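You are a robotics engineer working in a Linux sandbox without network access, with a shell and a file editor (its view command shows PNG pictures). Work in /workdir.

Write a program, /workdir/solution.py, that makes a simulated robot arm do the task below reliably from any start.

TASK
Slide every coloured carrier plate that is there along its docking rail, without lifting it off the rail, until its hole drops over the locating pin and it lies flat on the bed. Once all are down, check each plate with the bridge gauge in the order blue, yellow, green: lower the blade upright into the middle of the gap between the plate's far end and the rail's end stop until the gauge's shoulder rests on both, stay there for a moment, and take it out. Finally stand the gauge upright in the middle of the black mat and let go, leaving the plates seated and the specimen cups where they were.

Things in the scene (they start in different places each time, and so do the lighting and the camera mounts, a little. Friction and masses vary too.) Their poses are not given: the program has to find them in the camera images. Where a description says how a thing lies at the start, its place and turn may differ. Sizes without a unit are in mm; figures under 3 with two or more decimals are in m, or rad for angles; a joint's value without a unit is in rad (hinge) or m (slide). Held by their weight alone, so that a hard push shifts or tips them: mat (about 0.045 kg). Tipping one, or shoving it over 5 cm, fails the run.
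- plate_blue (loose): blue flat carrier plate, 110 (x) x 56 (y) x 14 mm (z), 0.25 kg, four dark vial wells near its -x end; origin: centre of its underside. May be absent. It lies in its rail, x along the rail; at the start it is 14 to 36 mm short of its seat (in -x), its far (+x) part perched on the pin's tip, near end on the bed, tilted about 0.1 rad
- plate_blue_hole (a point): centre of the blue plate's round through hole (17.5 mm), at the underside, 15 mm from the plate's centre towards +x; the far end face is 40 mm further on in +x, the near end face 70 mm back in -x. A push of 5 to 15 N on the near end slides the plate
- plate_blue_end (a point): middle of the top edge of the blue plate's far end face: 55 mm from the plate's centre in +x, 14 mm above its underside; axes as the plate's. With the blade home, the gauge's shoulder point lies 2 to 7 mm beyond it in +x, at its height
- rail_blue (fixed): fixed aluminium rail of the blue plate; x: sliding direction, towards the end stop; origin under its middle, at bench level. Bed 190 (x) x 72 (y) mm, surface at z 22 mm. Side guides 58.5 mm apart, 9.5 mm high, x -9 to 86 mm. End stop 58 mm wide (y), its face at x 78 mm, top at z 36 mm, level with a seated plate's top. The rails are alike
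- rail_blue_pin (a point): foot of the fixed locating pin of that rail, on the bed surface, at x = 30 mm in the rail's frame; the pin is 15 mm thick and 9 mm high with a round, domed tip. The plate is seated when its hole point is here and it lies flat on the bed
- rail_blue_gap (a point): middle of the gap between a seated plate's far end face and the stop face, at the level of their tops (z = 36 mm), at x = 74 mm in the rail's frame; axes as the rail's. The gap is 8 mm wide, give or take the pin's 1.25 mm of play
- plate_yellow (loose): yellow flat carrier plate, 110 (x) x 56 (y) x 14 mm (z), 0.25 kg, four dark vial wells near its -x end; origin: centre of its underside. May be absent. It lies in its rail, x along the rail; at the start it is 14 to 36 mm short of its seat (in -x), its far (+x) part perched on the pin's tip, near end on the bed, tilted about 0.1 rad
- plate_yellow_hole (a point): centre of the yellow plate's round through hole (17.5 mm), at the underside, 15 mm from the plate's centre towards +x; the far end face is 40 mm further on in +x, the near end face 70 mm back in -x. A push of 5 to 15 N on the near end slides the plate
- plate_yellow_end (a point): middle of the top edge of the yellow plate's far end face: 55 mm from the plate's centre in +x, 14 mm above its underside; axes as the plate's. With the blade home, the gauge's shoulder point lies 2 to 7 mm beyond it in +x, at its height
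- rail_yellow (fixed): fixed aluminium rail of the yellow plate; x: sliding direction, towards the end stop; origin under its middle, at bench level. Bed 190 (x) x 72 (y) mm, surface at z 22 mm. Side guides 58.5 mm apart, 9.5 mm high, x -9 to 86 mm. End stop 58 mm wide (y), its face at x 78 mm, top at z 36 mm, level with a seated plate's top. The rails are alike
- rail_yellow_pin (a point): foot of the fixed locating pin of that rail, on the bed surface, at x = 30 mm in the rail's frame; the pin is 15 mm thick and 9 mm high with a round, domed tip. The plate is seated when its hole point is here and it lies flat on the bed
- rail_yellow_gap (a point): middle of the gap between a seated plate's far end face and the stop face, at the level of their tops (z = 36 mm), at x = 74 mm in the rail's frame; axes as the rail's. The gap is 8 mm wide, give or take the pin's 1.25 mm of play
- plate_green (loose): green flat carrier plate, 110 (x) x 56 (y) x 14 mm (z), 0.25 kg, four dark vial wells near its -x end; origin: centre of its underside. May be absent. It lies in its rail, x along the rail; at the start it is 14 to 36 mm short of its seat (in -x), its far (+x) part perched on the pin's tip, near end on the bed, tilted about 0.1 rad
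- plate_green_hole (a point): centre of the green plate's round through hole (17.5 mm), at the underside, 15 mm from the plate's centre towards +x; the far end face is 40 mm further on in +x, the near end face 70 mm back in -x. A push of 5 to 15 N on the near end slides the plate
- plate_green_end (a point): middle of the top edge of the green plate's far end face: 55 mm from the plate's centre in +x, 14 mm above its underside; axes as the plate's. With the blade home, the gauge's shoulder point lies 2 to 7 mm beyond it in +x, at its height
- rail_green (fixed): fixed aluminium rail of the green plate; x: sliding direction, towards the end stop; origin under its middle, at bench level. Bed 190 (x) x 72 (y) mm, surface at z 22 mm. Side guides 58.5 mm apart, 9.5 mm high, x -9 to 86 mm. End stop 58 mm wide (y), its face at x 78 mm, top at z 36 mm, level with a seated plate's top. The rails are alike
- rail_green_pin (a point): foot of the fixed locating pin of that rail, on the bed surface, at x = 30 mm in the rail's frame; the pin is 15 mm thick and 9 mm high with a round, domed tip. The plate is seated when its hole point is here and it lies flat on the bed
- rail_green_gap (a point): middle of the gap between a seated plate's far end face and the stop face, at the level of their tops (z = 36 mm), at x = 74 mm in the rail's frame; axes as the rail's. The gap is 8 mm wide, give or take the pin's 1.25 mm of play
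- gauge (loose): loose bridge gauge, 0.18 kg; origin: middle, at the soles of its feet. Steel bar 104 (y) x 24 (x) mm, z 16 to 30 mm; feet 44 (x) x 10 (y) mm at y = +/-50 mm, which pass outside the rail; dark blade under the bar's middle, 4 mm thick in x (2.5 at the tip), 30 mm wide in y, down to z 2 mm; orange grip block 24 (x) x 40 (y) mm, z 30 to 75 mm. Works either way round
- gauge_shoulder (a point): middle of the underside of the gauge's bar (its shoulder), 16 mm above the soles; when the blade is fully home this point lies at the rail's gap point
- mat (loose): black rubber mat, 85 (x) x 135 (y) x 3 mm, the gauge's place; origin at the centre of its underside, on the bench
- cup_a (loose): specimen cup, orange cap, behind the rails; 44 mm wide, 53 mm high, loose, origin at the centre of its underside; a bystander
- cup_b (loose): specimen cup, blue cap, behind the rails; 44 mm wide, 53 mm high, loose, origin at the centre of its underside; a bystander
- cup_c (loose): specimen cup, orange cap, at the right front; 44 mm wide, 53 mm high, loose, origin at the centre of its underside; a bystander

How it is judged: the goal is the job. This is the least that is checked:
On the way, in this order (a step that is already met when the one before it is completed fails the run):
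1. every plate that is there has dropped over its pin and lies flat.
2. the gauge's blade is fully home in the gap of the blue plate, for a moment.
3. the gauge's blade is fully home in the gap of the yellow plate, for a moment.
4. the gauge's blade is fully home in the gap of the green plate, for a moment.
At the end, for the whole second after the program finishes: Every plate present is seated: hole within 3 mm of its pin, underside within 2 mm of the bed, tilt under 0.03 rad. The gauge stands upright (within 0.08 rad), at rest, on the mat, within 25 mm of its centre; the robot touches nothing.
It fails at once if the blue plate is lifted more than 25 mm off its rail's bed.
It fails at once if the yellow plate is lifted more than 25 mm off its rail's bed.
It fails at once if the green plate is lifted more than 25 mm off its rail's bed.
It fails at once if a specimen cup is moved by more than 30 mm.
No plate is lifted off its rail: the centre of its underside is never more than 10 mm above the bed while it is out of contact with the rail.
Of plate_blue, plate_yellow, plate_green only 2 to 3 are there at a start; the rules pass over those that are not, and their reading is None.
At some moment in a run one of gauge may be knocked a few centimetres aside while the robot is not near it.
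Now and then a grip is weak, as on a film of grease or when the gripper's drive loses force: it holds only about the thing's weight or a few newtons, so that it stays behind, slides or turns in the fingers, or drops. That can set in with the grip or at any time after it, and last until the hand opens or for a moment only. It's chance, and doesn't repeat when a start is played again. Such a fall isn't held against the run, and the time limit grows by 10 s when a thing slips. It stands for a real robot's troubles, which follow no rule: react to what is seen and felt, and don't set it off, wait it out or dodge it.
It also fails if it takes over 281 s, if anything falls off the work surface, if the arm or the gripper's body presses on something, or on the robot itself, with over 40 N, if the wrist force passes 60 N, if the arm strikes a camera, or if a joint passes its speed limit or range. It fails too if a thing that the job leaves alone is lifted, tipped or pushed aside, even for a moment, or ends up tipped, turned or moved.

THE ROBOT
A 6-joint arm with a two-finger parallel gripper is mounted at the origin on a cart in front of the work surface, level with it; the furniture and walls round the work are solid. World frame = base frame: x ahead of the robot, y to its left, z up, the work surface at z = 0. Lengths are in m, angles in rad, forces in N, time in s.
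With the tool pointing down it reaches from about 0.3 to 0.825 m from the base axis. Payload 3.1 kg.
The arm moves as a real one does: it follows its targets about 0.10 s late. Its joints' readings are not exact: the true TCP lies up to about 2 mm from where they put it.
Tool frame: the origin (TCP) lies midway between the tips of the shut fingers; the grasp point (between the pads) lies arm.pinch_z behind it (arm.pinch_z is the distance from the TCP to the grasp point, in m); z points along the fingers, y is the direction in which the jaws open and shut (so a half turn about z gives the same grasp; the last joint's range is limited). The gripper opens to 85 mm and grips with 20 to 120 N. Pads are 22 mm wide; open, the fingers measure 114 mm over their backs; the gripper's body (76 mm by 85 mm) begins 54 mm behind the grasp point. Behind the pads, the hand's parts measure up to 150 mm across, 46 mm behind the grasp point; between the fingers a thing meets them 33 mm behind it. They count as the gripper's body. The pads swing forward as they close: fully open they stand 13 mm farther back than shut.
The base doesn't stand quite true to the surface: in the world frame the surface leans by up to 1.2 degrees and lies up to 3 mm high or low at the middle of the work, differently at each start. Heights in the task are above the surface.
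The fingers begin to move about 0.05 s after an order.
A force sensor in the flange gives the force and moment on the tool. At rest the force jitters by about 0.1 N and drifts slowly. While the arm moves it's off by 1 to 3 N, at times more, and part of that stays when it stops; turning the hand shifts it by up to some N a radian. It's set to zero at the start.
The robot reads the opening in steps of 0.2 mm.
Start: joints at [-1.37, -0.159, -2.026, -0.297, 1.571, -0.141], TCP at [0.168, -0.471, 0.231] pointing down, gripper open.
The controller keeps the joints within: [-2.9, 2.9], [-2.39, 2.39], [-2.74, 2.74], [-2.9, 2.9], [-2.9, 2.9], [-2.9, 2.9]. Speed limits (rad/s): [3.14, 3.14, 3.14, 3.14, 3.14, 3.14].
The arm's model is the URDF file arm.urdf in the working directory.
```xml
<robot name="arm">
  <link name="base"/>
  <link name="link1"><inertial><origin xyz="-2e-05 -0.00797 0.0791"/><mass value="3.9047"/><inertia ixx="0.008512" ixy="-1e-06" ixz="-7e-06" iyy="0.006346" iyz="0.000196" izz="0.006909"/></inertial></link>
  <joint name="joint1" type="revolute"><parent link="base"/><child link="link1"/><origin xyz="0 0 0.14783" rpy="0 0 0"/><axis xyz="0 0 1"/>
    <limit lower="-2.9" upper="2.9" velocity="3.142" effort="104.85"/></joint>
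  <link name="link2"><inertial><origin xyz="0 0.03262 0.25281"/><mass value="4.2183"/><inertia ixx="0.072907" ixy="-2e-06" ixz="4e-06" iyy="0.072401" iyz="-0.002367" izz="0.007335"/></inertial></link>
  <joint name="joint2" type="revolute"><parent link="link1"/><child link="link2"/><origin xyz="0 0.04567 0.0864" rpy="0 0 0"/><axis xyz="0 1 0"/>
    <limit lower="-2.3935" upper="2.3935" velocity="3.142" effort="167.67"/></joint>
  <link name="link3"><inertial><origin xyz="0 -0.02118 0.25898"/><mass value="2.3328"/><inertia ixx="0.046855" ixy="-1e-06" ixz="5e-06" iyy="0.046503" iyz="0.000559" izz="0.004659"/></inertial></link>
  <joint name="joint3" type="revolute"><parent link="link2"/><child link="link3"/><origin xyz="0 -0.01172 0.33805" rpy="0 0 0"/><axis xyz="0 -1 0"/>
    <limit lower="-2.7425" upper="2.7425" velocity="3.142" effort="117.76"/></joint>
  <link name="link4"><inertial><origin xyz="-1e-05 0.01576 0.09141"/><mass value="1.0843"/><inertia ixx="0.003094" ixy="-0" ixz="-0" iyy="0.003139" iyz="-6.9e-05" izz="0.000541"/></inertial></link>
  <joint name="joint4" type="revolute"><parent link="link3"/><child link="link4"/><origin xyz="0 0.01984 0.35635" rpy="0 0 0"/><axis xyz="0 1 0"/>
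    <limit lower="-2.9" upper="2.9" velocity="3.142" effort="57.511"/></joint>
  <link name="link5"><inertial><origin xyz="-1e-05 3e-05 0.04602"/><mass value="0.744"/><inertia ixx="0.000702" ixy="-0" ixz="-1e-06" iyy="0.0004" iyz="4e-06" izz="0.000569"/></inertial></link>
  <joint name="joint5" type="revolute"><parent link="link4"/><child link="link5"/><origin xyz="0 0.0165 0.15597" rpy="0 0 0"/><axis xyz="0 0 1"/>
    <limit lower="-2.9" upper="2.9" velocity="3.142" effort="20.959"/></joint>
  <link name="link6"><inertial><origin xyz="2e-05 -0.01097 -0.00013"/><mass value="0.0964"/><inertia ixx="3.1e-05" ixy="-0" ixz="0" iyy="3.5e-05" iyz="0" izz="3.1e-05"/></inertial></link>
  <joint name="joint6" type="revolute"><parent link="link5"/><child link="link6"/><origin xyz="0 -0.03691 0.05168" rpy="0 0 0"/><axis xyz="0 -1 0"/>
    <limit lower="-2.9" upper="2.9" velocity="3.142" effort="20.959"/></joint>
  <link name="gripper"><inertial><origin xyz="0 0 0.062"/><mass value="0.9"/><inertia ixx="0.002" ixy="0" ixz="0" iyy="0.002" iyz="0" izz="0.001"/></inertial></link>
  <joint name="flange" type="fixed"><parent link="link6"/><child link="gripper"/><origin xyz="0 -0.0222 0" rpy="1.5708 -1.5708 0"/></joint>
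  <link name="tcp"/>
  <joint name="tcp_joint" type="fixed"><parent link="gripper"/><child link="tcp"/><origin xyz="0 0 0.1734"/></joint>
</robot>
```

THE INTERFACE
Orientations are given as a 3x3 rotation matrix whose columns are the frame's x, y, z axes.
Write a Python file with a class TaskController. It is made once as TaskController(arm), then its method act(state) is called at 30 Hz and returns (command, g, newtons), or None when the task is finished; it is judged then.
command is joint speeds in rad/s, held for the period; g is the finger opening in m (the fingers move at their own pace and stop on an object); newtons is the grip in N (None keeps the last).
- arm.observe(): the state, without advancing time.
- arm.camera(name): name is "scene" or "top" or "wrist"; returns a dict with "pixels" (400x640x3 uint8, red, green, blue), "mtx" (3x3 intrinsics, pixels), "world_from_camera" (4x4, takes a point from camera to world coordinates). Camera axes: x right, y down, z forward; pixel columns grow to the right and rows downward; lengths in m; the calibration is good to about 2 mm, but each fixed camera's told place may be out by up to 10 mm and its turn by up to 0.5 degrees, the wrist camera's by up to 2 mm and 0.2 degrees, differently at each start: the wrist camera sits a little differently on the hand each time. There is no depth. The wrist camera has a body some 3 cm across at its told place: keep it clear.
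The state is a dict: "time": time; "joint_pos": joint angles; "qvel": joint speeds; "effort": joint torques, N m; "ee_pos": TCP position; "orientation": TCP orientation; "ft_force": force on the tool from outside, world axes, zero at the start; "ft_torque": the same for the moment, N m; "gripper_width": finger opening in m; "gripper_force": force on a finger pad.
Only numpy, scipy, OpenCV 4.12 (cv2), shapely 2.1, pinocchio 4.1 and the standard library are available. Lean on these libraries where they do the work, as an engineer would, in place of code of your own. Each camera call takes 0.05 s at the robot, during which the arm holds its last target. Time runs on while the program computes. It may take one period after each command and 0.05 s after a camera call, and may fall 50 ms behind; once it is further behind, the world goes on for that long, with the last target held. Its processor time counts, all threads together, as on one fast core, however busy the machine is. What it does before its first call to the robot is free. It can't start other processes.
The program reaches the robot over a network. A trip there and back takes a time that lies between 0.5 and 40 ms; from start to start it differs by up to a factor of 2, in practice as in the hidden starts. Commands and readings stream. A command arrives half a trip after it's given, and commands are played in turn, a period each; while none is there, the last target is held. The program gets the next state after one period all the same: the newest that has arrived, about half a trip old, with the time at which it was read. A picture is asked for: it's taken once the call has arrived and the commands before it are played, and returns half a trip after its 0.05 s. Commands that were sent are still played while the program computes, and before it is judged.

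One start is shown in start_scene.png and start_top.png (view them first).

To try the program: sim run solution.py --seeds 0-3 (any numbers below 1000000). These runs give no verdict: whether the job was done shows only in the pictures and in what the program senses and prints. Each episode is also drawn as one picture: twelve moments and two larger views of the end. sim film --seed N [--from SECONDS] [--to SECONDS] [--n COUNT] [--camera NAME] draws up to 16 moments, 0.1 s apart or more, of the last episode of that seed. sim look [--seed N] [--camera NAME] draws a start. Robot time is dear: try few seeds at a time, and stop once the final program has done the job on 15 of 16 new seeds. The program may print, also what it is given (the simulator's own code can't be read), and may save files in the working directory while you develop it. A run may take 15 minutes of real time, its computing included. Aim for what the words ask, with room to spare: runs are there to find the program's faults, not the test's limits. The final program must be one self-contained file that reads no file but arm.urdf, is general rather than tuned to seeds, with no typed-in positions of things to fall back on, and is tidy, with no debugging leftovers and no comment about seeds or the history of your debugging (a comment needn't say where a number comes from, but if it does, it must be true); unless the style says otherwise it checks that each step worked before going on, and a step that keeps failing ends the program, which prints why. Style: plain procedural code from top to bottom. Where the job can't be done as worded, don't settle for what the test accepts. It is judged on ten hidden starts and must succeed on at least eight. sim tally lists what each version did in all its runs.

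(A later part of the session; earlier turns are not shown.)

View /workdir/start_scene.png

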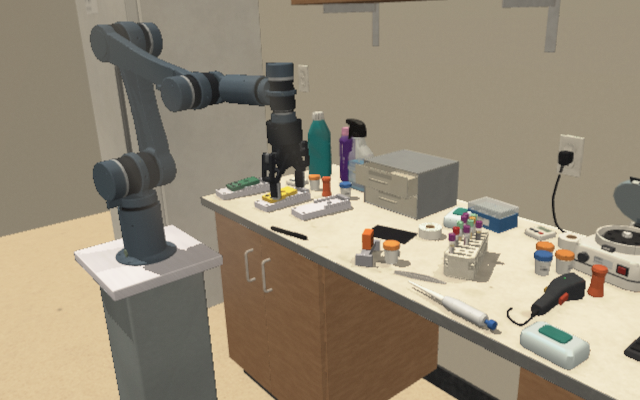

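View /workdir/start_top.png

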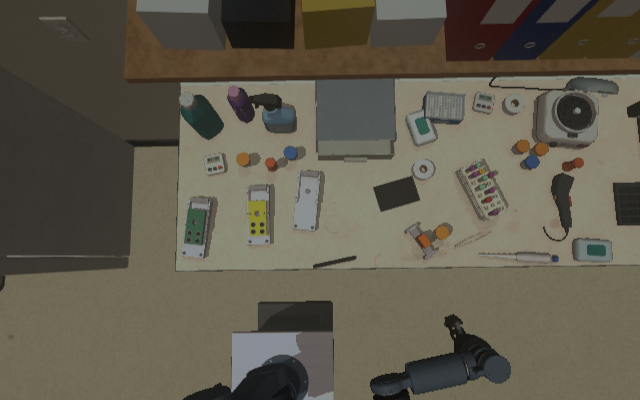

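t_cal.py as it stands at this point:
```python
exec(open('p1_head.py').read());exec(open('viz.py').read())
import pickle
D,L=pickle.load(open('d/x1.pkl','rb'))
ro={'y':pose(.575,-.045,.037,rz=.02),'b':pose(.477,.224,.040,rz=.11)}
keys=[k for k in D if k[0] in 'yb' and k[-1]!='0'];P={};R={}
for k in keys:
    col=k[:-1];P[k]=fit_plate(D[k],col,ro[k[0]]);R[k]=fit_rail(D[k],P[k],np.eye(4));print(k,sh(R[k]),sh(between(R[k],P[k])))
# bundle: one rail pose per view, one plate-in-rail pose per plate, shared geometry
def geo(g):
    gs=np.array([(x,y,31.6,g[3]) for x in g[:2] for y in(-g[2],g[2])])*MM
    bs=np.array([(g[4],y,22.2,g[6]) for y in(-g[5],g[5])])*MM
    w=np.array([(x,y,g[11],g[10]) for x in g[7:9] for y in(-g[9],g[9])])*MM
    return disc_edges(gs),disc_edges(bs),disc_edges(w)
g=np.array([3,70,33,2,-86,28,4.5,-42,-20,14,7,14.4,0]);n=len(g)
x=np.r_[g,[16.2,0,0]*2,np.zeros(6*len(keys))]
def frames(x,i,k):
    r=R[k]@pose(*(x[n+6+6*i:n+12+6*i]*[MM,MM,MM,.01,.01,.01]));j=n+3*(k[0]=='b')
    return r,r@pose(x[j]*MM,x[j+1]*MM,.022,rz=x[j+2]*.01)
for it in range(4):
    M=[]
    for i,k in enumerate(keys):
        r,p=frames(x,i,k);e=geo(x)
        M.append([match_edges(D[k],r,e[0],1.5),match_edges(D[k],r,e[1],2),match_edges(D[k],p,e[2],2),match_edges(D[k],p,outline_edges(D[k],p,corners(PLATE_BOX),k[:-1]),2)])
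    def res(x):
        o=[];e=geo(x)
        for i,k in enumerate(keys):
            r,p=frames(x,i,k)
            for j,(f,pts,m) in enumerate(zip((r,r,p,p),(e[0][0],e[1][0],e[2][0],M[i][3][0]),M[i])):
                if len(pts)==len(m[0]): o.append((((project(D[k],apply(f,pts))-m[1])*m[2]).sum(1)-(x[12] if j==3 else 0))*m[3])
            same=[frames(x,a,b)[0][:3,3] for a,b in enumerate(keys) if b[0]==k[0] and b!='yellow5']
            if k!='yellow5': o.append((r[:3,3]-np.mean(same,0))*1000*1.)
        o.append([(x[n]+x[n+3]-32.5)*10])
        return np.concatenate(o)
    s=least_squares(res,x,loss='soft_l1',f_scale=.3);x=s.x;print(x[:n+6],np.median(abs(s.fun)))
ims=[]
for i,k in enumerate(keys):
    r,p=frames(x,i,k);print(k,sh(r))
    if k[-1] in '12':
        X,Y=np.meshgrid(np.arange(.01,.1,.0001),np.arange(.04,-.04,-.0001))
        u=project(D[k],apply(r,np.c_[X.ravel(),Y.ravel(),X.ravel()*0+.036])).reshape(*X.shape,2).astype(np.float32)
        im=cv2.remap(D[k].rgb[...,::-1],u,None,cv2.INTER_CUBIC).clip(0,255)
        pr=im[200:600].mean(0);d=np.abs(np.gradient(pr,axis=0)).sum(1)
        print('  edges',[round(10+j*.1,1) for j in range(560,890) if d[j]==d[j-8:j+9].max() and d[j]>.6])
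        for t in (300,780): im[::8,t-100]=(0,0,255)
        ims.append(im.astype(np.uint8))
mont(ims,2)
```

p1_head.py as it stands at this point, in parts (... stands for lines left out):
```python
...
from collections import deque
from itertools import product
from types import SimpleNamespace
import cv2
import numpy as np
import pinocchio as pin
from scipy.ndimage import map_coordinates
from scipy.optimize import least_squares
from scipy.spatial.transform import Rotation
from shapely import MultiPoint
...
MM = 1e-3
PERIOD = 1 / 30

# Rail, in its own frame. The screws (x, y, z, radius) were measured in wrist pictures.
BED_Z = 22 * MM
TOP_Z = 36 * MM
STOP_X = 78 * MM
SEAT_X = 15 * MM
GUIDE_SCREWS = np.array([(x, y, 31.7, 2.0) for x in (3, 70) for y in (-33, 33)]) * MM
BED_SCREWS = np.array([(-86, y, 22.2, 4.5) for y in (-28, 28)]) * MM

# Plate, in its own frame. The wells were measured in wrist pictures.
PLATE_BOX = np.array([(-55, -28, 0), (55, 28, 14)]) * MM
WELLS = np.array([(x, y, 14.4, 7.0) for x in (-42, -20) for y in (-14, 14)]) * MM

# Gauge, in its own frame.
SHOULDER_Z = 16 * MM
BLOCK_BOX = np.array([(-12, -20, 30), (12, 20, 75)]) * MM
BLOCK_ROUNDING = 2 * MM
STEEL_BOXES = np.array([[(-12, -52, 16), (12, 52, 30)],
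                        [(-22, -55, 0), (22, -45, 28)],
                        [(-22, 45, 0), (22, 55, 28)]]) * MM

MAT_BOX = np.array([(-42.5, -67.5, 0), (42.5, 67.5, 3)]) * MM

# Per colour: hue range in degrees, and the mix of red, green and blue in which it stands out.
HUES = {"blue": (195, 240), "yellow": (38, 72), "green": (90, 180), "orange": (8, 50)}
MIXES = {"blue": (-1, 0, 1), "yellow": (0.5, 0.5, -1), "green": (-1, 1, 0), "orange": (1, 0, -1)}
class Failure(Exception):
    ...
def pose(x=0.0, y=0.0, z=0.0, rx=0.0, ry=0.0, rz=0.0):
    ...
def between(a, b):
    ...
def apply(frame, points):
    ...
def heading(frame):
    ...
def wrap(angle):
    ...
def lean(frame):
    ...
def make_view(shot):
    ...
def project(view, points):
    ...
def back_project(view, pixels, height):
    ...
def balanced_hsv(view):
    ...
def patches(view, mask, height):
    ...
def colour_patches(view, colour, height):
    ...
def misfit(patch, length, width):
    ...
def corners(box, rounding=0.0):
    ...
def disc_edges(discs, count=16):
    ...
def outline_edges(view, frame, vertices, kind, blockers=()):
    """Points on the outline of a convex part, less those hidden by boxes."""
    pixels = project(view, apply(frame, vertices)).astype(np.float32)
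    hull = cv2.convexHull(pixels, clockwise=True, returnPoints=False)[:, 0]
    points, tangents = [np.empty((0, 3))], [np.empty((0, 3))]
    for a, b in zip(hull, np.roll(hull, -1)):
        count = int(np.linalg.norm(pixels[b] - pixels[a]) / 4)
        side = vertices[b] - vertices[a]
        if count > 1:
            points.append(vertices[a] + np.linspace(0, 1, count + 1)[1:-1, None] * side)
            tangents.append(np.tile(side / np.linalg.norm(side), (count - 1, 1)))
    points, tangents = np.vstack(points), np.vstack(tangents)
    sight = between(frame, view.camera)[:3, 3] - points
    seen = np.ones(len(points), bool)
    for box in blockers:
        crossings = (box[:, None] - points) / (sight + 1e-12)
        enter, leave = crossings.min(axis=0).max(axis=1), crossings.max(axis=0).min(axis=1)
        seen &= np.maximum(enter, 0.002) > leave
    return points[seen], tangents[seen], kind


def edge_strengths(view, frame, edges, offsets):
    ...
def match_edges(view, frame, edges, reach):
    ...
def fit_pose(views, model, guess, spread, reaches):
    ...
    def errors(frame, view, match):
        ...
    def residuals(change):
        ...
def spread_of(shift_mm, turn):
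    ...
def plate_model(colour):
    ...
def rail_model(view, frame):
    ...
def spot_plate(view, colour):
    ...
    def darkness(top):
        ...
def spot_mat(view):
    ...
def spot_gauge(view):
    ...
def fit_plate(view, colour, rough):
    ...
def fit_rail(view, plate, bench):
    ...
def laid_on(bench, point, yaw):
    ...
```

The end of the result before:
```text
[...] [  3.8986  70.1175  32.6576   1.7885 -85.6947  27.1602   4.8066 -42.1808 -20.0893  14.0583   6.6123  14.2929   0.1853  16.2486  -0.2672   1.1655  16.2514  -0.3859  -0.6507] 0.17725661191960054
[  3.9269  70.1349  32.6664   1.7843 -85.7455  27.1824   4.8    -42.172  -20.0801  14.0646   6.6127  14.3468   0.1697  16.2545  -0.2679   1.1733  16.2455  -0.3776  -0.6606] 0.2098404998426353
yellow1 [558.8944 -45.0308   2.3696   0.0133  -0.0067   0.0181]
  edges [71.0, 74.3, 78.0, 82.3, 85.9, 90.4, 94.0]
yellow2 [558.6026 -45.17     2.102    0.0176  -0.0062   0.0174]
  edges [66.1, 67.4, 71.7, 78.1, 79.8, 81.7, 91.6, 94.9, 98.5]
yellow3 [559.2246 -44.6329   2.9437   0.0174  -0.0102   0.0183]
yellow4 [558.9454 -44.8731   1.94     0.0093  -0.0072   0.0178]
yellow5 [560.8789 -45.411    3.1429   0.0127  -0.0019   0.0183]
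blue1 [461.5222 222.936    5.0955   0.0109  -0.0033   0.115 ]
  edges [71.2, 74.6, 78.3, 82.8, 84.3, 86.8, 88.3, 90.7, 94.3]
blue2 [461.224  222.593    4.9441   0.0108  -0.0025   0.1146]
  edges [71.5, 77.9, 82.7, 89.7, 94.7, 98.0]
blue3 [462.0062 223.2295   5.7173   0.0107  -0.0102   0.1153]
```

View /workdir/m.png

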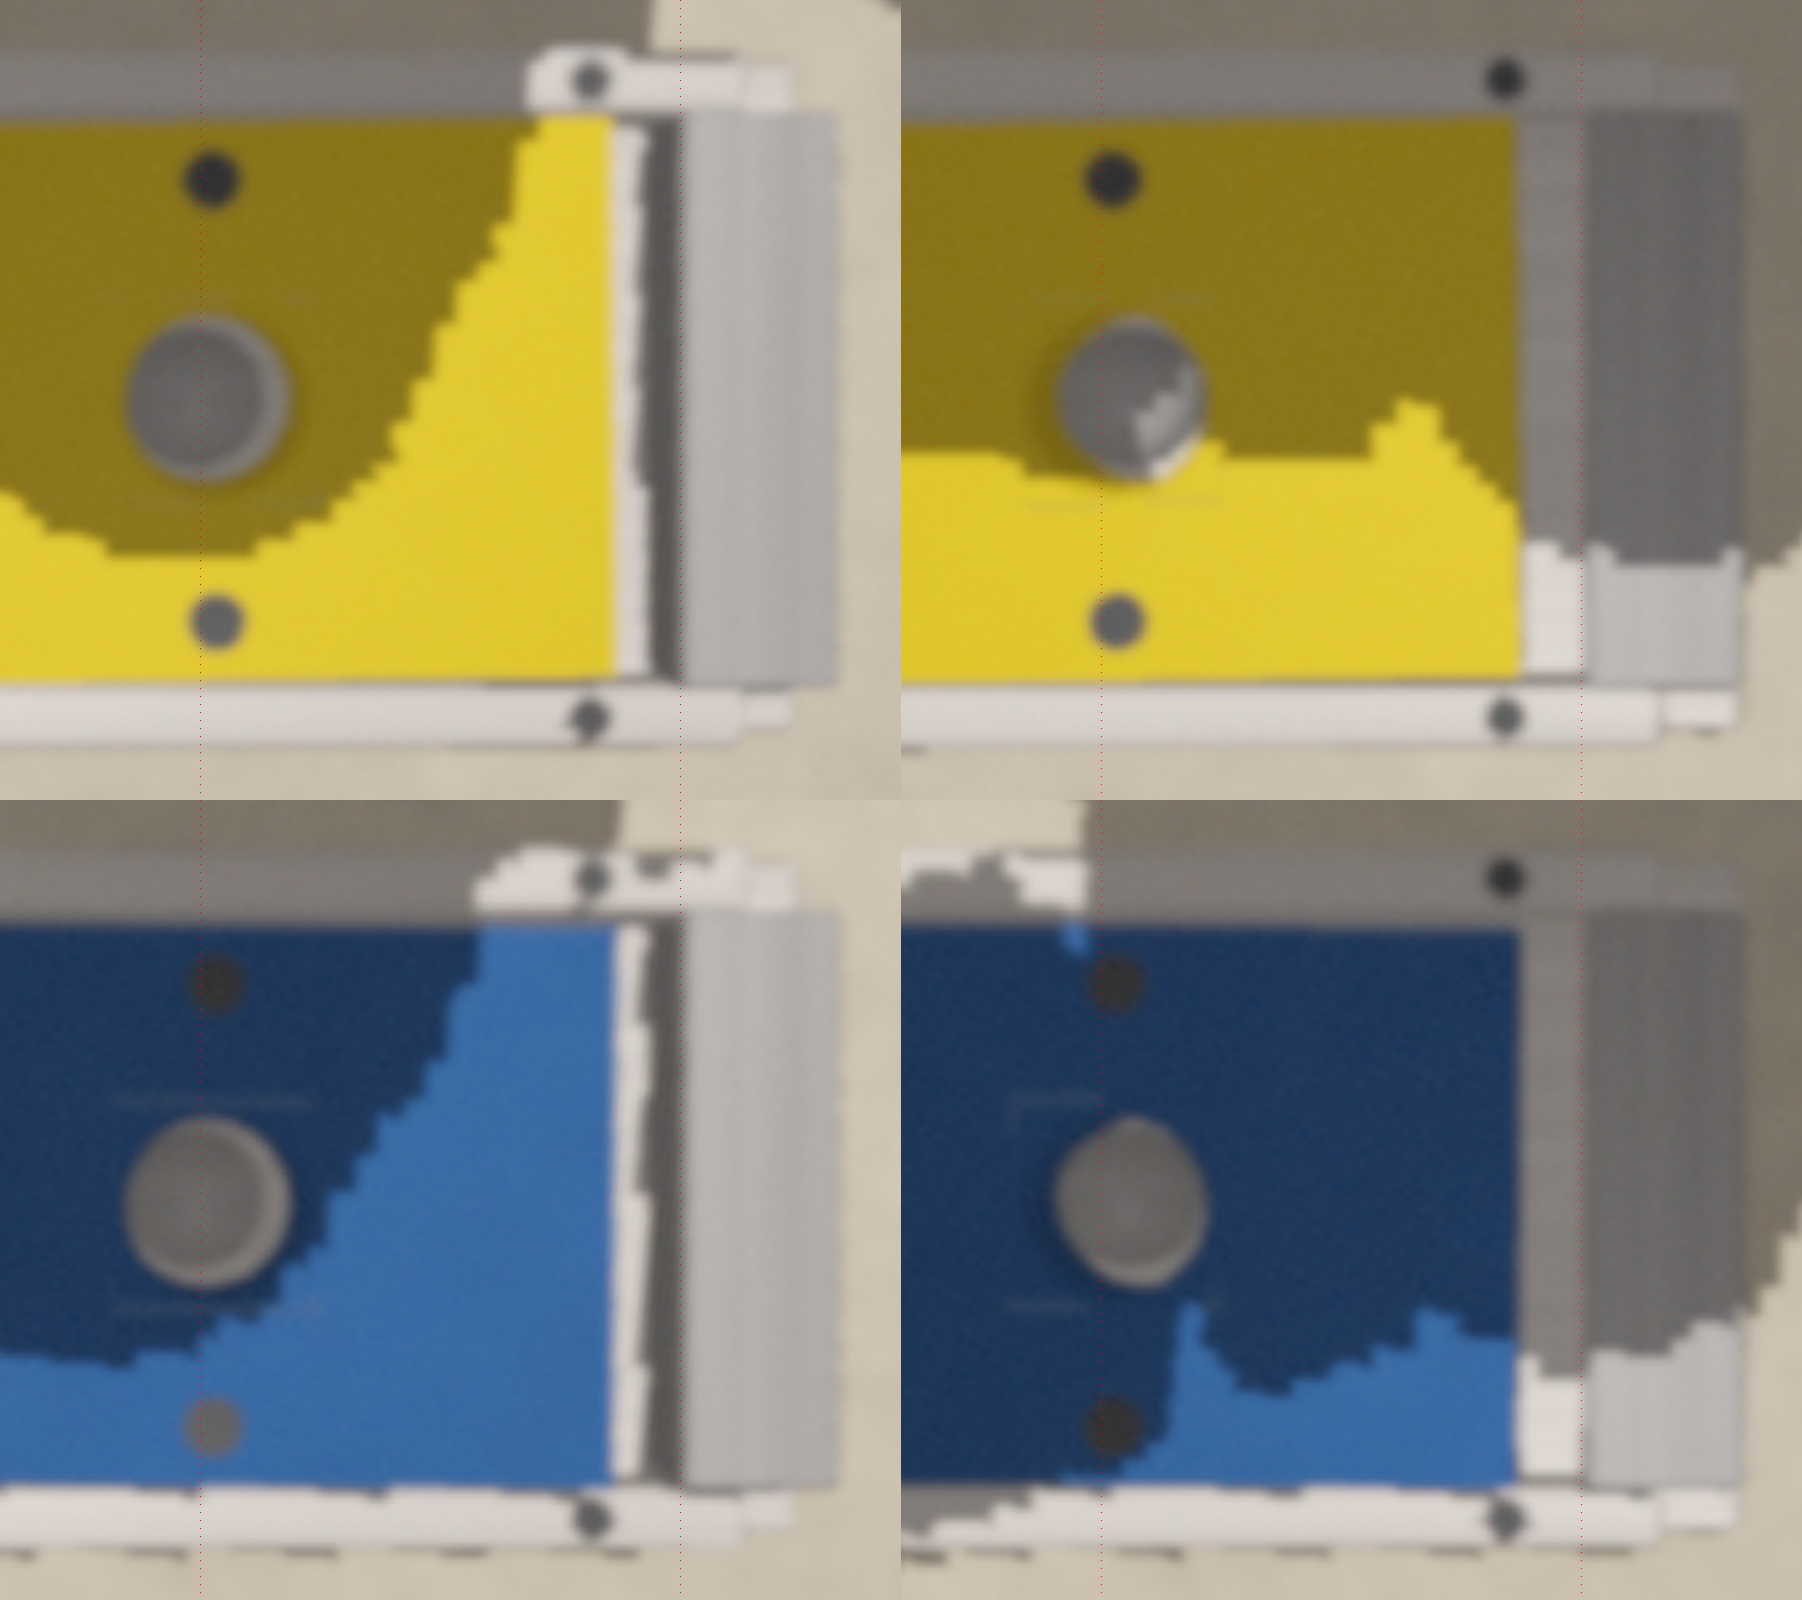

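```bash
cd /workdir; cat > t_cal2.py <<'E'
s=open('t_cal.py').read()
exec(s[:s.index('# bundle')])
def geo(g):
    gs=np.array([(x,y,31.6,g[3]) for x in g[:2] for y in(-g[2],g[2])])*MM
    bs=np.array([(g[4],y,22.2,g[6]) for y in(-g[5],g[5])])*MM
    w=np.array([(x,y,g[11],g[10]) for x in g[7:9] for y in(-g[9],g[9])])*MM
    return disc_edges(gs),disc_edges(bs),disc_edges(w)
g=np.array([4,70,32.6,1.8,-86,27,4.8,-42,-20,14,6.6,14.3,0]);n=len(g)
import sys
for free in ([0,0,0,0],[1,0,0,0],[0,1,0,0],[1,1,0,0],[1,1,1,1]):
  x=np.r_[g,[16.2,0,0]*2,np.zeros(12+6+4),np.zeros(6*len(keys))];o0=n+6
  def view(x,i,k):
    v=SimpleNamespace(**vars(D[k]));v.camera=v.camera@pose(*(x[o0+12:o0+18]*[MM,MM,MM,.001,.001,.001]))@pose(*(x[o0+22+6*i:o0+28+6*i]*[MM,MM,MM,.001,.001,.001]));v.k=x[o0+18:o0+22]*free;return v
  def project(v,p):
    c=(p-v.camera[:3,3])@v.camera[:3,:3];u=c[:,:2]/c[:,2:];k=getattr(v,'k',np.zeros(4))
    u=u*(1+k[0]*.01*(u**2).sum(1,keepdims=True))*(1+k[1]*.01)
    return u*v.mtx[0,0]+v.mtx[:2,2]+k[2:]
  def frames(x,i,k):
    b=int(k[0]=='b');r=R[k[:-1]+'1']@pose(*(x[o0+6*b:o0+6+6*b]*[MM,MM,MM,.01,.01,.01]));j=n+3*b
    return r,r@pose(x[j]*MM,x[j+1]*MM,.022,rz=x[j+2]*.01)
  for reach in (4,3,2,1.5):
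    M=[]
    for i,k in enumerate(keys):
        r,p=frames(x,i,k);e=geo(x);v=view(x,i,k)
        M.append([match_edges(v,r,e[0],reach),match_edges(v,r,e[1],reach),match_edges(v,p,e[2],reach),match_edges(v,p,outline_edges(v,p,corners(PLATE_BOX),k[:-1]),reach)])
    def res(x):
        o=[];e=geo(x)
        for i,k in enumerate(keys):
            r,p=frames(x,i,k);v=view(x,i,k)
            for j,(f,pts,m) in enumerate(zip((r,r,p,p),(e[0][0],e[1][0],e[2][0],M[i][3][0]),M[i])):
                if len(pts)==len(m[0]): o.append((((project(v,apply(f,pts))-m[1])*m[2]).sum(1)-(x[12] if j==3 else 0))*m[3])
        o+=[[(x[n]+x[n+3]-32.5)*10],x[o0+12:o0+18]*.2,x[o0+18:o0+22]*.05,x[o0+22:]*1.5]
        return np.concatenate(o)
    s=least_squares(res,x,loss='soft_l1',f_scale=.3,max_nfev=20);x=s.x
  print(free,s.cost,x[:n],'\n cam',x[o0+12:o0+22],'\n',sh(frames(x,0,'yellow1')[0]),sh(frames(x,0,'blue1')[0]),np.abs(x[o0+22:].reshape(-1,6)).max(0))
E
python t_cal2.py | tail -15
```

```text
[0, 0, 0, 0] 64.61586637444036 [  3.9186  70.026   32.6003   1.784  -85.5927  27.1089   4.7788 -42.162  -20.0905  14.0592   6.6092  14.1356   0.2572] 
 cam [-1.6368 -0.0745 -0.0635  0.8002  1.9692  3.8666  0.      0.      0.     -0.    ] 
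 [559.9042 -45.1311   2.9101   0.0144  -0.0047   0.0147] [462.5955 222.8092   5.7337   0.0098  -0.0023   0.1119] [0.2408 0.1906 0.5005 0.0232 0.2211 0.1038]
[1, 0, 0, 0] 65.53258936661332 [  3.9013  70.0229  32.6047   1.7855 -85.5931  27.1065   4.7867 -42.1678 -20.0925  14.0451   6.6082  14.2384   0.258 ] 
 cam [-1.732   0.2435  0.0272  2.6164  2.3356  4.1989  0.2275 -0.     -0.      0.    ] 
 [559.9089 -45.1346   2.7453   0.0146  -0.0047   0.0146] [462.5845 222.7944   5.5521   0.0087  -0.0019   0.1117] [0.2715 0.1958 0.5105 0.0248 0.0966 0.1521]
[0, 1, 0, 0] 65.30359132868169 [  3.9226  70.0246  32.5571   1.7789 -85.5921  27.1006   4.7904 -42.1452 -20.0873  14.0321   6.6027  14.0555   0.3362] 
 cam [-1.574   0.6785  0.1421  1.0863  1.5368  4.3037  0.     -1.3566  0.      0.    ] 
 [559.9492 -45.099    5.5511   0.0162  -0.0047   0.0146] [462.5833 222.9091   8.2532   0.0131  -0.0019   0.1117] [0.1932 0.1726 0.3059 0.0297 0.2924 0.104 ]
[1, 1, 0, 0] 64.96678174245022 [  3.9247  70.0168  32.5471   1.7757 -85.5694  27.0834   4.7855 -42.124  -20.0721  14.0232   6.6     14.2139   0.3424] 
 cam [-1.5238  1.1259  0.2273  3.4947  1.2512  4.3827  0.2586 -1.3874  0.      0.    ] 
 [559.9436 -45.1171   5.4799   0.0167  -0.005    0.0145] [462.5962 222.9107   8.1679   0.0131  -0.0021   0.1114] [0.2006 0.1886 0.3844 0.0323 0.0848 0.2096]
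[1, 1, 1, 1] 68.88030940476592 [  3.9258  69.9198  32.447    1.7655 -85.4174  26.9894   4.7843 -42.0625 -20.0269  13.9789   6.5815  14.2059   0.4686] 
 cam [-1.6472  1.5536  0.2872  0.1826  1.0904  4.2287  0.2387 -0.7681 -0.2404  2.2713] 
 [559.9502 -45.1631   4.3084   0.0171  -0.0056   0.0147] [462.6228 222.9473   7.059    0.0143  -0.0029   0.112 ] [0.1272 0.3169 0.4051 0.0457 0.0639 0.2739]
```

```bash
cd /workdir; python - <<'E'
s=open('p1_head.py').read()
s=s.replace("(x, y, 31.7, 2.0) for x in (3, 70) for y in (-33, 33)","(x, y, 31.6, 1.8) for x in (3.9, 70) for y in (-32.6, 32.6)")
s=s.replace("(-86, y, 22.2, 4.5) for y in (-28, 28)","(-85.6, y, 22.2, 4.8) for y in (-27.1, 27.1)")
s=s.replace("(x, y, 14.4, 7.0) for x in (-42, -20)","(x, y, 14.2, 6.6) for x in (-42.1, -20.1)")
s+='''

def gauge_model(view, frame):
    steel = [outline_edges(view, frame, corners(box), "any", [BLOCK_BOX, *np.delete(STEEL_BOXES, i, 0)])
             for i, box in enumerate(STEEL_BOXES)]
    return [outline_edges(view, frame, BLOCK_CORNERS, "orange", STEEL_BOXES - (0, 0, MM)),
            (np.vstack([part[0] for part in steel]), np.vstack([part[1] for part in steel]), "any")]
BLOCK_CORNERS=corners(BLOCK_BOX,BLOCK_ROUNDING)
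'''
open('p1_head.py','w').write(s)
E
cat > t_g.py <<'E'
exec(open('p1_head.py').read());exec(open('viz.py').read())
import pickle
D,L=pickle.load(open('d/x1.pkl','rb'))
G=pose(.5404,-.3313,0,rz=-.512);ims=[]
for k in ['g0','g1','g2','g3','h0']:
    T,s=fit_pose([D[k]],gauge_model,G,spread_of(5,(.03,.03,.1)),(8,5,3,2,2));print(k,sh(T),s);ims.append(overlay(D[k],[(gauge_model,T)],(660,800)))
for k in ['h1','h2','h3','h4','h5']:
    g=D[k].tool@pose(rx=np.pi)@pose(z=-.05,rz=np.pi/2)
    T,s=fit_pose([D[k]],gauge_model,g,spread_of((2,5,5),(.1,.004,.004)),(8,5,3,2,2));print(k,sh(between(g,T)),s)
    if k!='h3':ims.append(overlay(D[k],[(gauge_model,T)],(660,800)))
mont(ims,3)
E
python t_g.py; python t_cal.py | head -8
```

```bash
cd /workdir; python t_g.py >/dev/null
```

View /workdir/m.png

```text
g0 [ 540.5564 -330.6157    1.2865   -0.0001   -0.0018   -0.5159] [0.5122 0.7473]
g1 [ 539.8763 -330.7448    0.0252    0.0166    0.008    -0.5179] [0.7174 0.7455]
g2 [ 540.607  -330.4802    1.2937    0.005    -0.0073   -0.5175] [0.3784 0.7794]
g3 [ 540.0087 -330.8486    2.1862    0.0121    0.0211   -0.5097] [0.6296 0.6796]
h0 [ 540.3062 -330.3085   -3.2995   -0.0141    0.0019   -0.5202] [0.8448 0.7101]
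h1 [-1.5857 -0.0116 -2.4386 -0.0073  0.0002 -0.0001] [0.7414 0.7143]
h2 [-1.306   0.1095 -3.3659 -0.0083 -0.0011  0.0005] [0.6724 0.7143]
h3 [-1.5837  0.0722 -4.0114 -0.0274  0.0003 -0.0002] [1.     0.6471]
h4 [-1.6113  0.0432 -2.1598 -0.0037  0.0004 -0.0004] [0.9138 0.6714]
h5 [-1.6478 -0.0162 -2.5972 -0.0104  0.0003 -0.0001] [1.     0.6857]
yellow1 [558.9471 -45.0796   2.6344   0.0103  -0.0064   0.0171] [16.123  -0.3864 21.1526 -0.0054  0.0037  0.0129]
yellow2 [558.759  -45.1455   2.5414   0.0172  -0.0056   0.0182] [15.7826 -0.3971 20.9681 -0.0009 -0.0025  0.0089]
yellow3 [559.1332 -44.7069   2.9142   0.015   -0.0057   0.0176] [16.3204 -0.3501 22.0002 -0.0087 -0.0064  0.0131]
yellow4 [559.0539 -44.9572   2.5096   0.0049  -0.0072   0.0184] [15.9675 -0.2414 20.6453  0.0084  0.0066  0.0085]
yellow5 [560.8953 -45.5625   3.4622   0.0086   0.0005   0.0177] [16.1041 -0.2396 21.3691 -0.0034 -0.0063  0.0129]
blue1 [461.6814 222.9393   5.8136   0.0073  -0.0034   0.1155] [15.9801 -0.5606 20.3633  0.0036 -0.0036 -0.0083]
blue2 [461.6323 222.6116   5.8293   0.0096  -0.0051   0.1151] [15.4849 -0.4653 20.1896 -0.0032 -0.0032 -0.0072]
blue3 [461.8696 223.0651   5.9017   0.0051  -0.0083   0.1143] [16.4799 -0.2697 21.516   0.0108 -0.0054 -0.005 ]
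```

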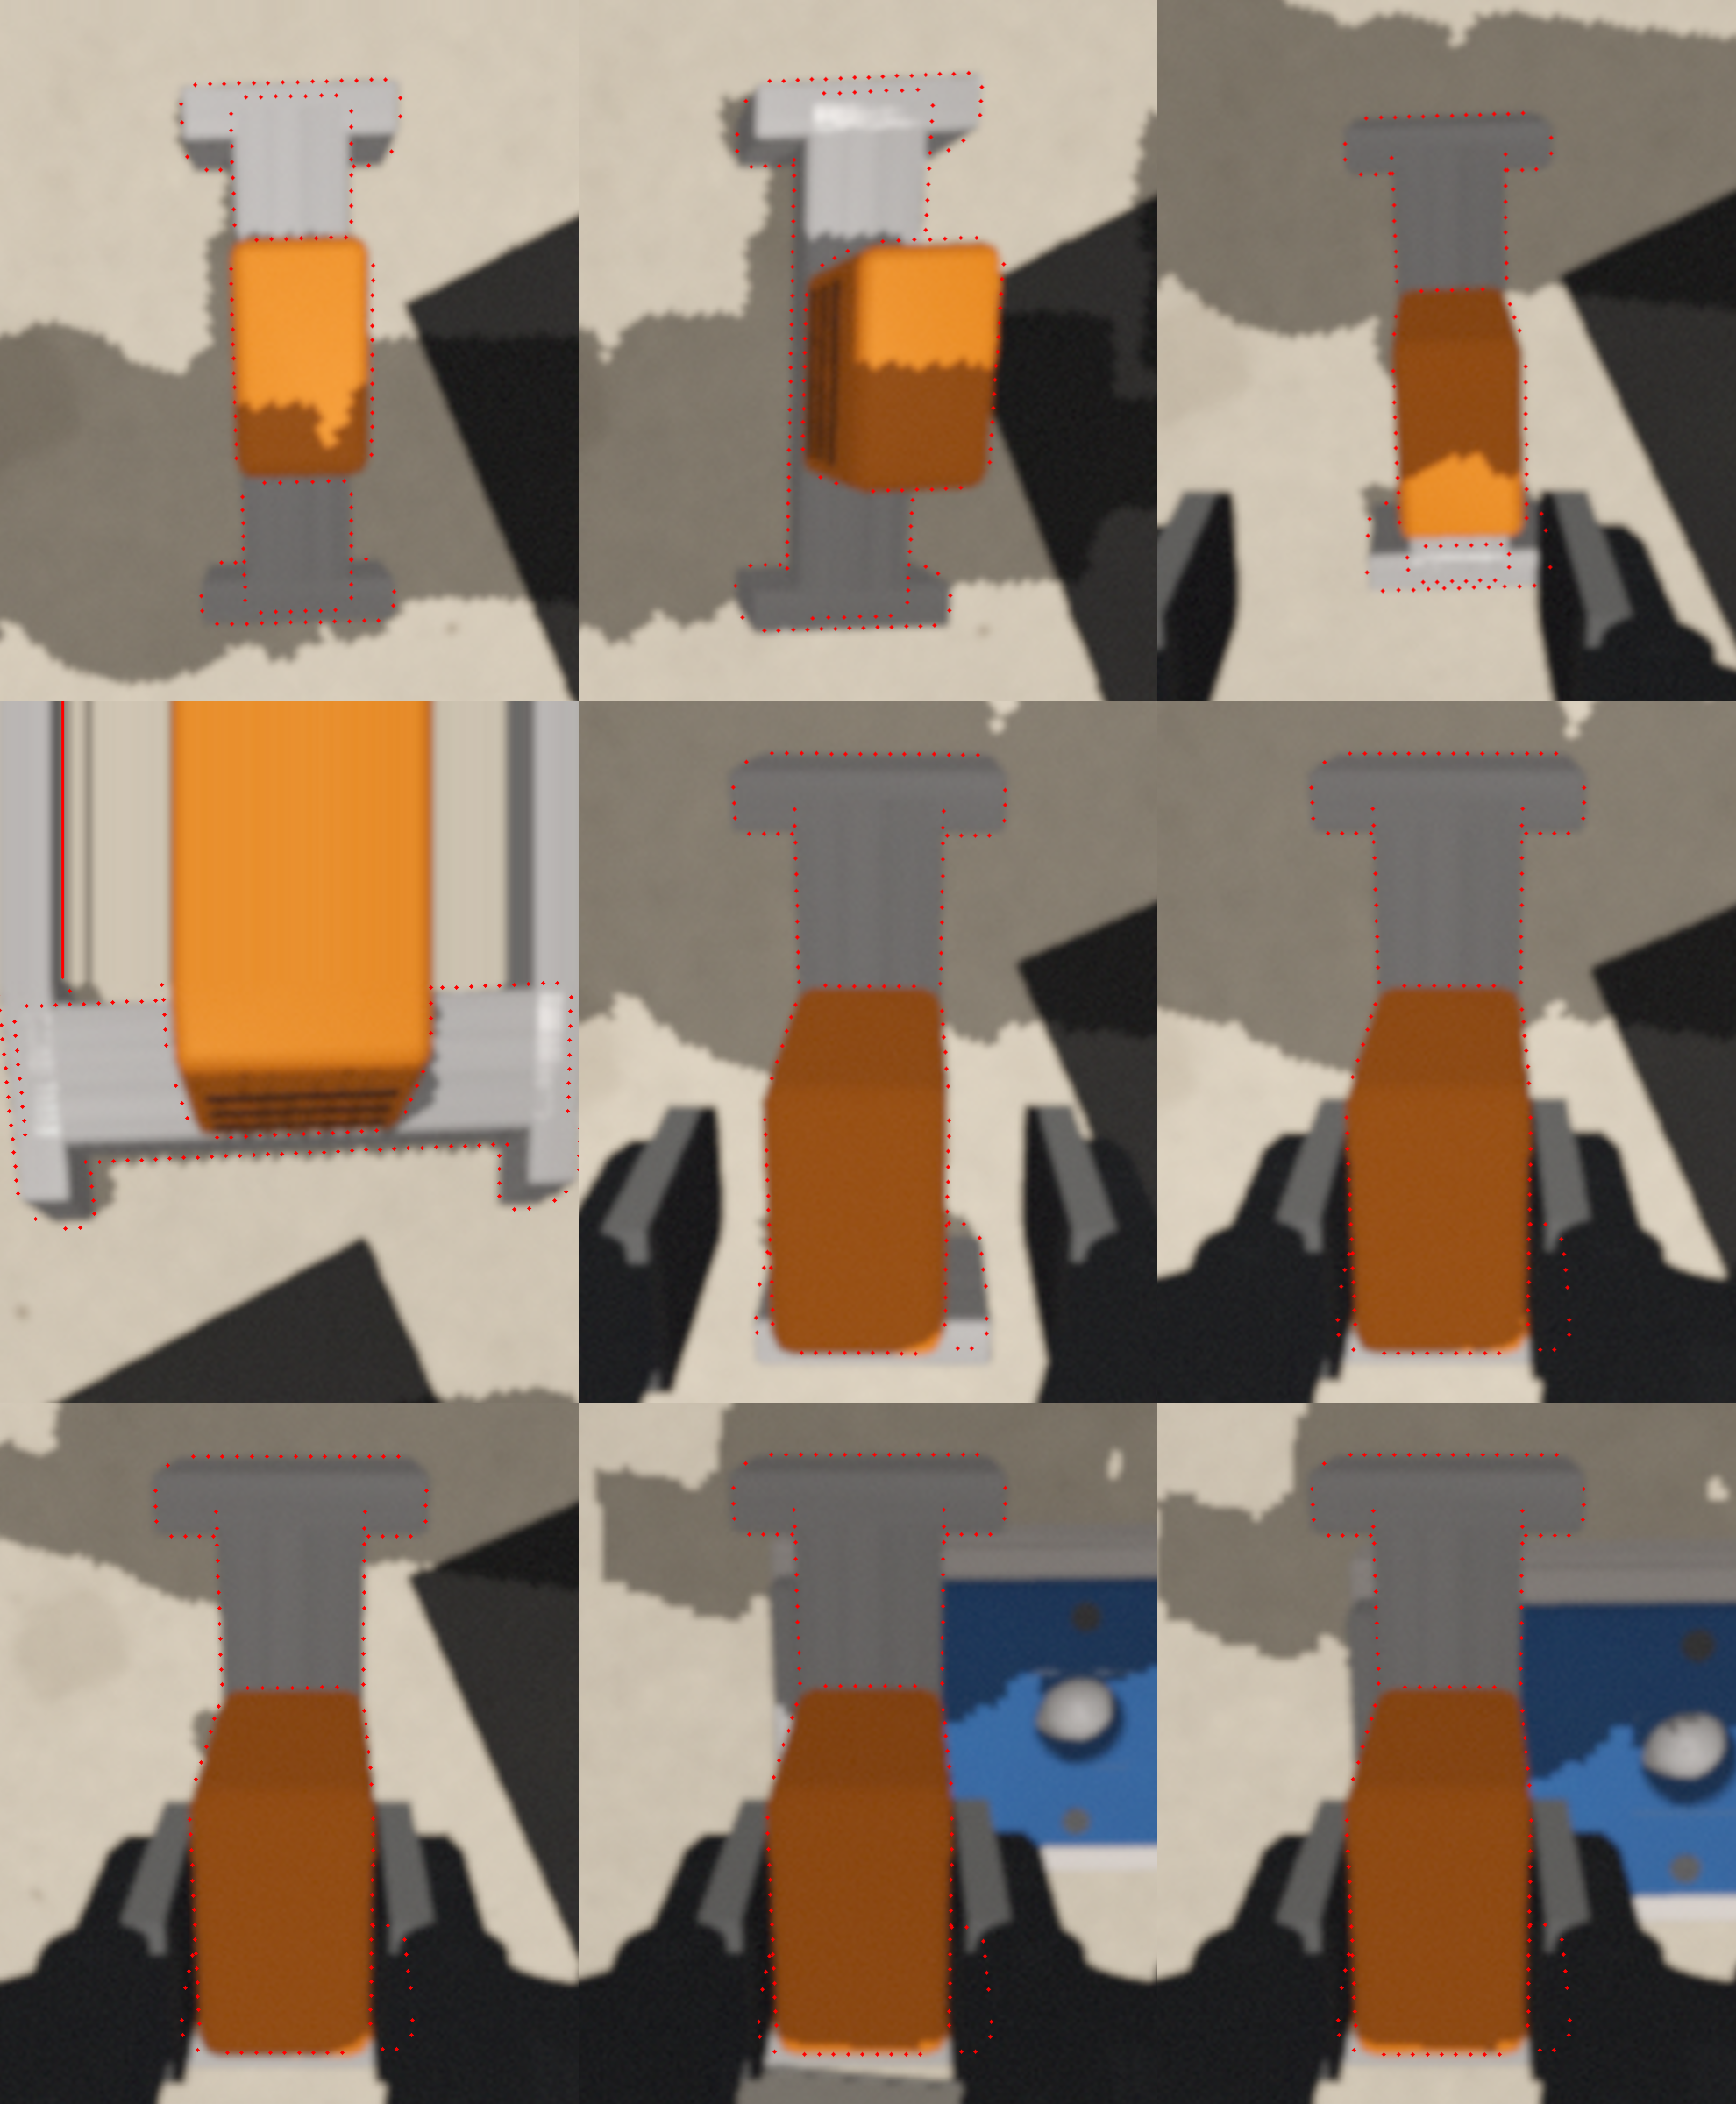

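```bash
cd /workdir; python - <<'E'
s=open('p1_head.py').read()
s=s.replace("-45, 28)","-45, 30)").replace("55, 28)]])","55, 30)]])")
s=s.replace("np.maximum(enter, 0.002) > leave","np.maximum(enter, 0) > leave")
s=s[:s.index("def gauge_model")]+'''def gauge_model(view, frame):
    margin = np.array([[-0.3], [0.3]]) * MM
    steel = [outline_edges(view, frame, corners(box), "any",
                           [BLOCK_BOX, *(np.delete(STEEL_BOXES, i, 0) + margin)])
             for i, box in enumerate(STEEL_BOXES)]
    return [outline_edges(view, frame, BLOCK_CORNERS, "orange", STEEL_BOXES - margin),
            (np.vstack([part[0] for part in steel]), np.vstack([part[1] for part in steel]), "any")]
BLOCK_CORNERS=corners(BLOCK_BOX,BLOCK_ROUNDING)
'''
open('p1_head.py','w').write(s)
E
cat > t_g2.py <<'E'
exec(open('p1_head.py').read());exec(open('viz.py').read())
import pickle
D,L=pickle.load(open('d/x1.pkl','rb'))
G=pose(.5404,-.3306,0,rz=-.516)
keys=['g0','g1','g2','g3','h0','h1','h2','h3','h4','h5']
for r in (2,3,4,5):
 for sh_ in (0,.25,.5):
  for z0 in (30,27):
    BLOCK_CORNERS=corners(np.array([(-12+sh_,-20+sh_,z0),(12-sh_,20-sh_,75-sh_)])*MM,r*MM);E=[];Z=[]
    for k in keys:
        v=D[k];g=G if k[0]=='g' or k=='h0' else v.tool@pose(rx=np.pi)@pose(z=-.05,rz=np.pi/2)
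        T,s=fit_pose([v],gauge_model,g,spread_of(5,(.03,.03,.03)),(4,2,2))
        m=match_edges(v,T,gauge_model(v,T)[0],2);e=((project(v,apply(T,m[0]))-m[1])*m[2]).sum(1);E+=list(e);Z.append(sh(between(g,T))[2:4])
    Z=np.array(Z);print(r,sh_,z0,round(np.mean(np.minimum(np.abs(E),1)),3),round(np.median(E),2),Z[:,0].round(1),(Z[5:,1]).round(3))
E
python t_g2.py
```

```text
2 0 30 0.432 0.25 [-0.8 -2.1 -1.1  0.6 -3.4 -0.9 -1.  -2.9 -0.8 -0.8] [ 0.013  0.021 -0.012  0.014  0.013]
2 0 27 0.439 0.25 [-0.8 -2.2 -1.2  0.6 -2.3 -0.8 -1.  -1.9 -0.8 -0.8] [0.013 0.021 0.001 0.014 0.014]
2 0.25 30 0.374 0.0 [-0.4 -2.1 -1.   0.5 -0.8 -0.5 -0.5 -0.6 -0.5 -0.1] [0.009 0.009 0.008 0.01  0.012]
2 0.25 27 0.365 0.0 [-0.4 -2.  -1.   0.5 -0.7 -0.5 -0.7 -0.5 -0.3 -0. ] [0.01  0.015 0.009 0.01  0.014]
2 0.5 30 0.364 0.0 [ 0.1 -1.4 -0.9  0.6 -0.1 -0.4 -0.4  0.6  1.4  0.4] [0.01  0.011 0.016 0.023 0.01 ]
2 0.5 27 0.39 0.0 [ 0.1 -1.6 -0.8  0.6 -0.2 -0.4 -0.4 -0.3  1.3  0.3] [0.01  0.012 0.003 0.022 0.009]
3 0 30 0.359 0.25 [-0.9 -2.1 -1.   0.6 -0.9 -0.5 -0.6 -1.9 -0.5 -0.5] [ 0.008  0.009 -0.009  0.007  0.009]
3 0 27 0.377 0.25 [-0.9 -2.2 -1.1  0.5 -0.7 -0.8 -0.7 -1.7 -0.4 -0.3] [ 0.013  0.014 -0.008  0.009  0.01 ]
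3 0.25 30 0.314 0.0 [-0.2 -1.7 -0.9  0.5 -0.  -0.4 -0.4 -0.1  0.6  0.4] [0.009 0.011 0.005 0.012 0.009]
3 0.25 27 0.334 0.0 [-0.2 -1.6 -0.9  0.5 -0.  -0.4  0.  -0.2  0.1  0.4] [0.009 0.016 0.004 0.005 0.009]
3 0.5 30 0.385 -0.25 [ 0.1 -1.4 -0.6  0.8  0.4  0.3  0.4  2.2  2.4  2.5] [0.011 0.012 0.024 0.026 0.028]
3 0.5 27 0.401 -0.25 [ 0.1 -1.5 -0.7  0.7  0.3  0.3  0.4  1.6  2.4  1. ] [0.01  0.011 0.017 0.026 0.009]
4 0 30 0.299 0.0 [-0.7 -1.8 -0.9  0.6 -0.5 -0.5 -0.5 -0.1  0.3  0.3] [0.008 0.008 0.004 0.007 0.007]
4 0 27 0.316 0.0 [-0.7 -1.8 -0.8  0.4 -0.1 -0.4 -0.5 -0.4  0.2  0.3] [0.008 0.008 0.001 0.006 0.008]
4 0.25 30 0.351 -0.12 [ 0.1 -1.5 -0.7  0.7  0.1  0.3  0.4  1.4  2.2  0.6] [0.01  0.011 0.014 0.024 0.003]
4 0.25 27 0.324 0.0 [ 0.1 -1.5 -0.7  0.7  0.1  0.3  0.3 -0.   2.2  2.2] [ 0.01   0.009 -0.005  0.023  0.021]
4 0.5 30 0.469 -0.25 [ 0.3 -1.5 -0.4  0.8  0.6  1.1  0.9  3.4  2.7  2.7] [0.012 0.009 0.03  0.022 0.02 ]
4 0.5 27 0.426 -0.25 [ 0.3 -1.4 -0.4  0.6  0.6  1.   1.   3.2  2.7  2.5] [0.011 0.01  0.027 0.021 0.019]
5 0 30 0.336 0.0 [-0.5 -1.6 -0.7  0.5 -0.   0.4  0.3  0.4  1.3  1.2] [0.01  0.01  0.    0.012 0.01 ]
5 0 27 0.322 0.0 [-0.5 -1.5 -0.8  0.5 -0.   0.4  0.2  0.1  1.2  1.3] [ 0.009  0.008 -0.004  0.01   0.01 ]
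5 0.25 30 0.372 -0.25 [ 0.1 -1.5 -0.6  0.9  0.1  1.4  1.5  1.5  2.6  3.3] [0.012 0.013 0.015 0.019 0.026]
5 0.25 27 0.32 0.0 [ 0.1 -1.5 -0.5  0.7  0.2  1.5  1.4  2.3  2.6  2.7] [0.013 0.013 0.016 0.019 0.019]
5 0.5 30 0.548 -0.25 [-0.  -1.5 -0.3  0.8  1.6  0.8  0.8  0.2  3.4  3.5] [ 0.    -0.002 -0.007  0.02   0.021]
5 0.5 27 0.483 -0.25 [-0.  -1.5 -0.7  0.6  0.   0.4  3.6  3.6  3.6  3.5] [0.011 0.03  0.031 0.022 0.021]
```

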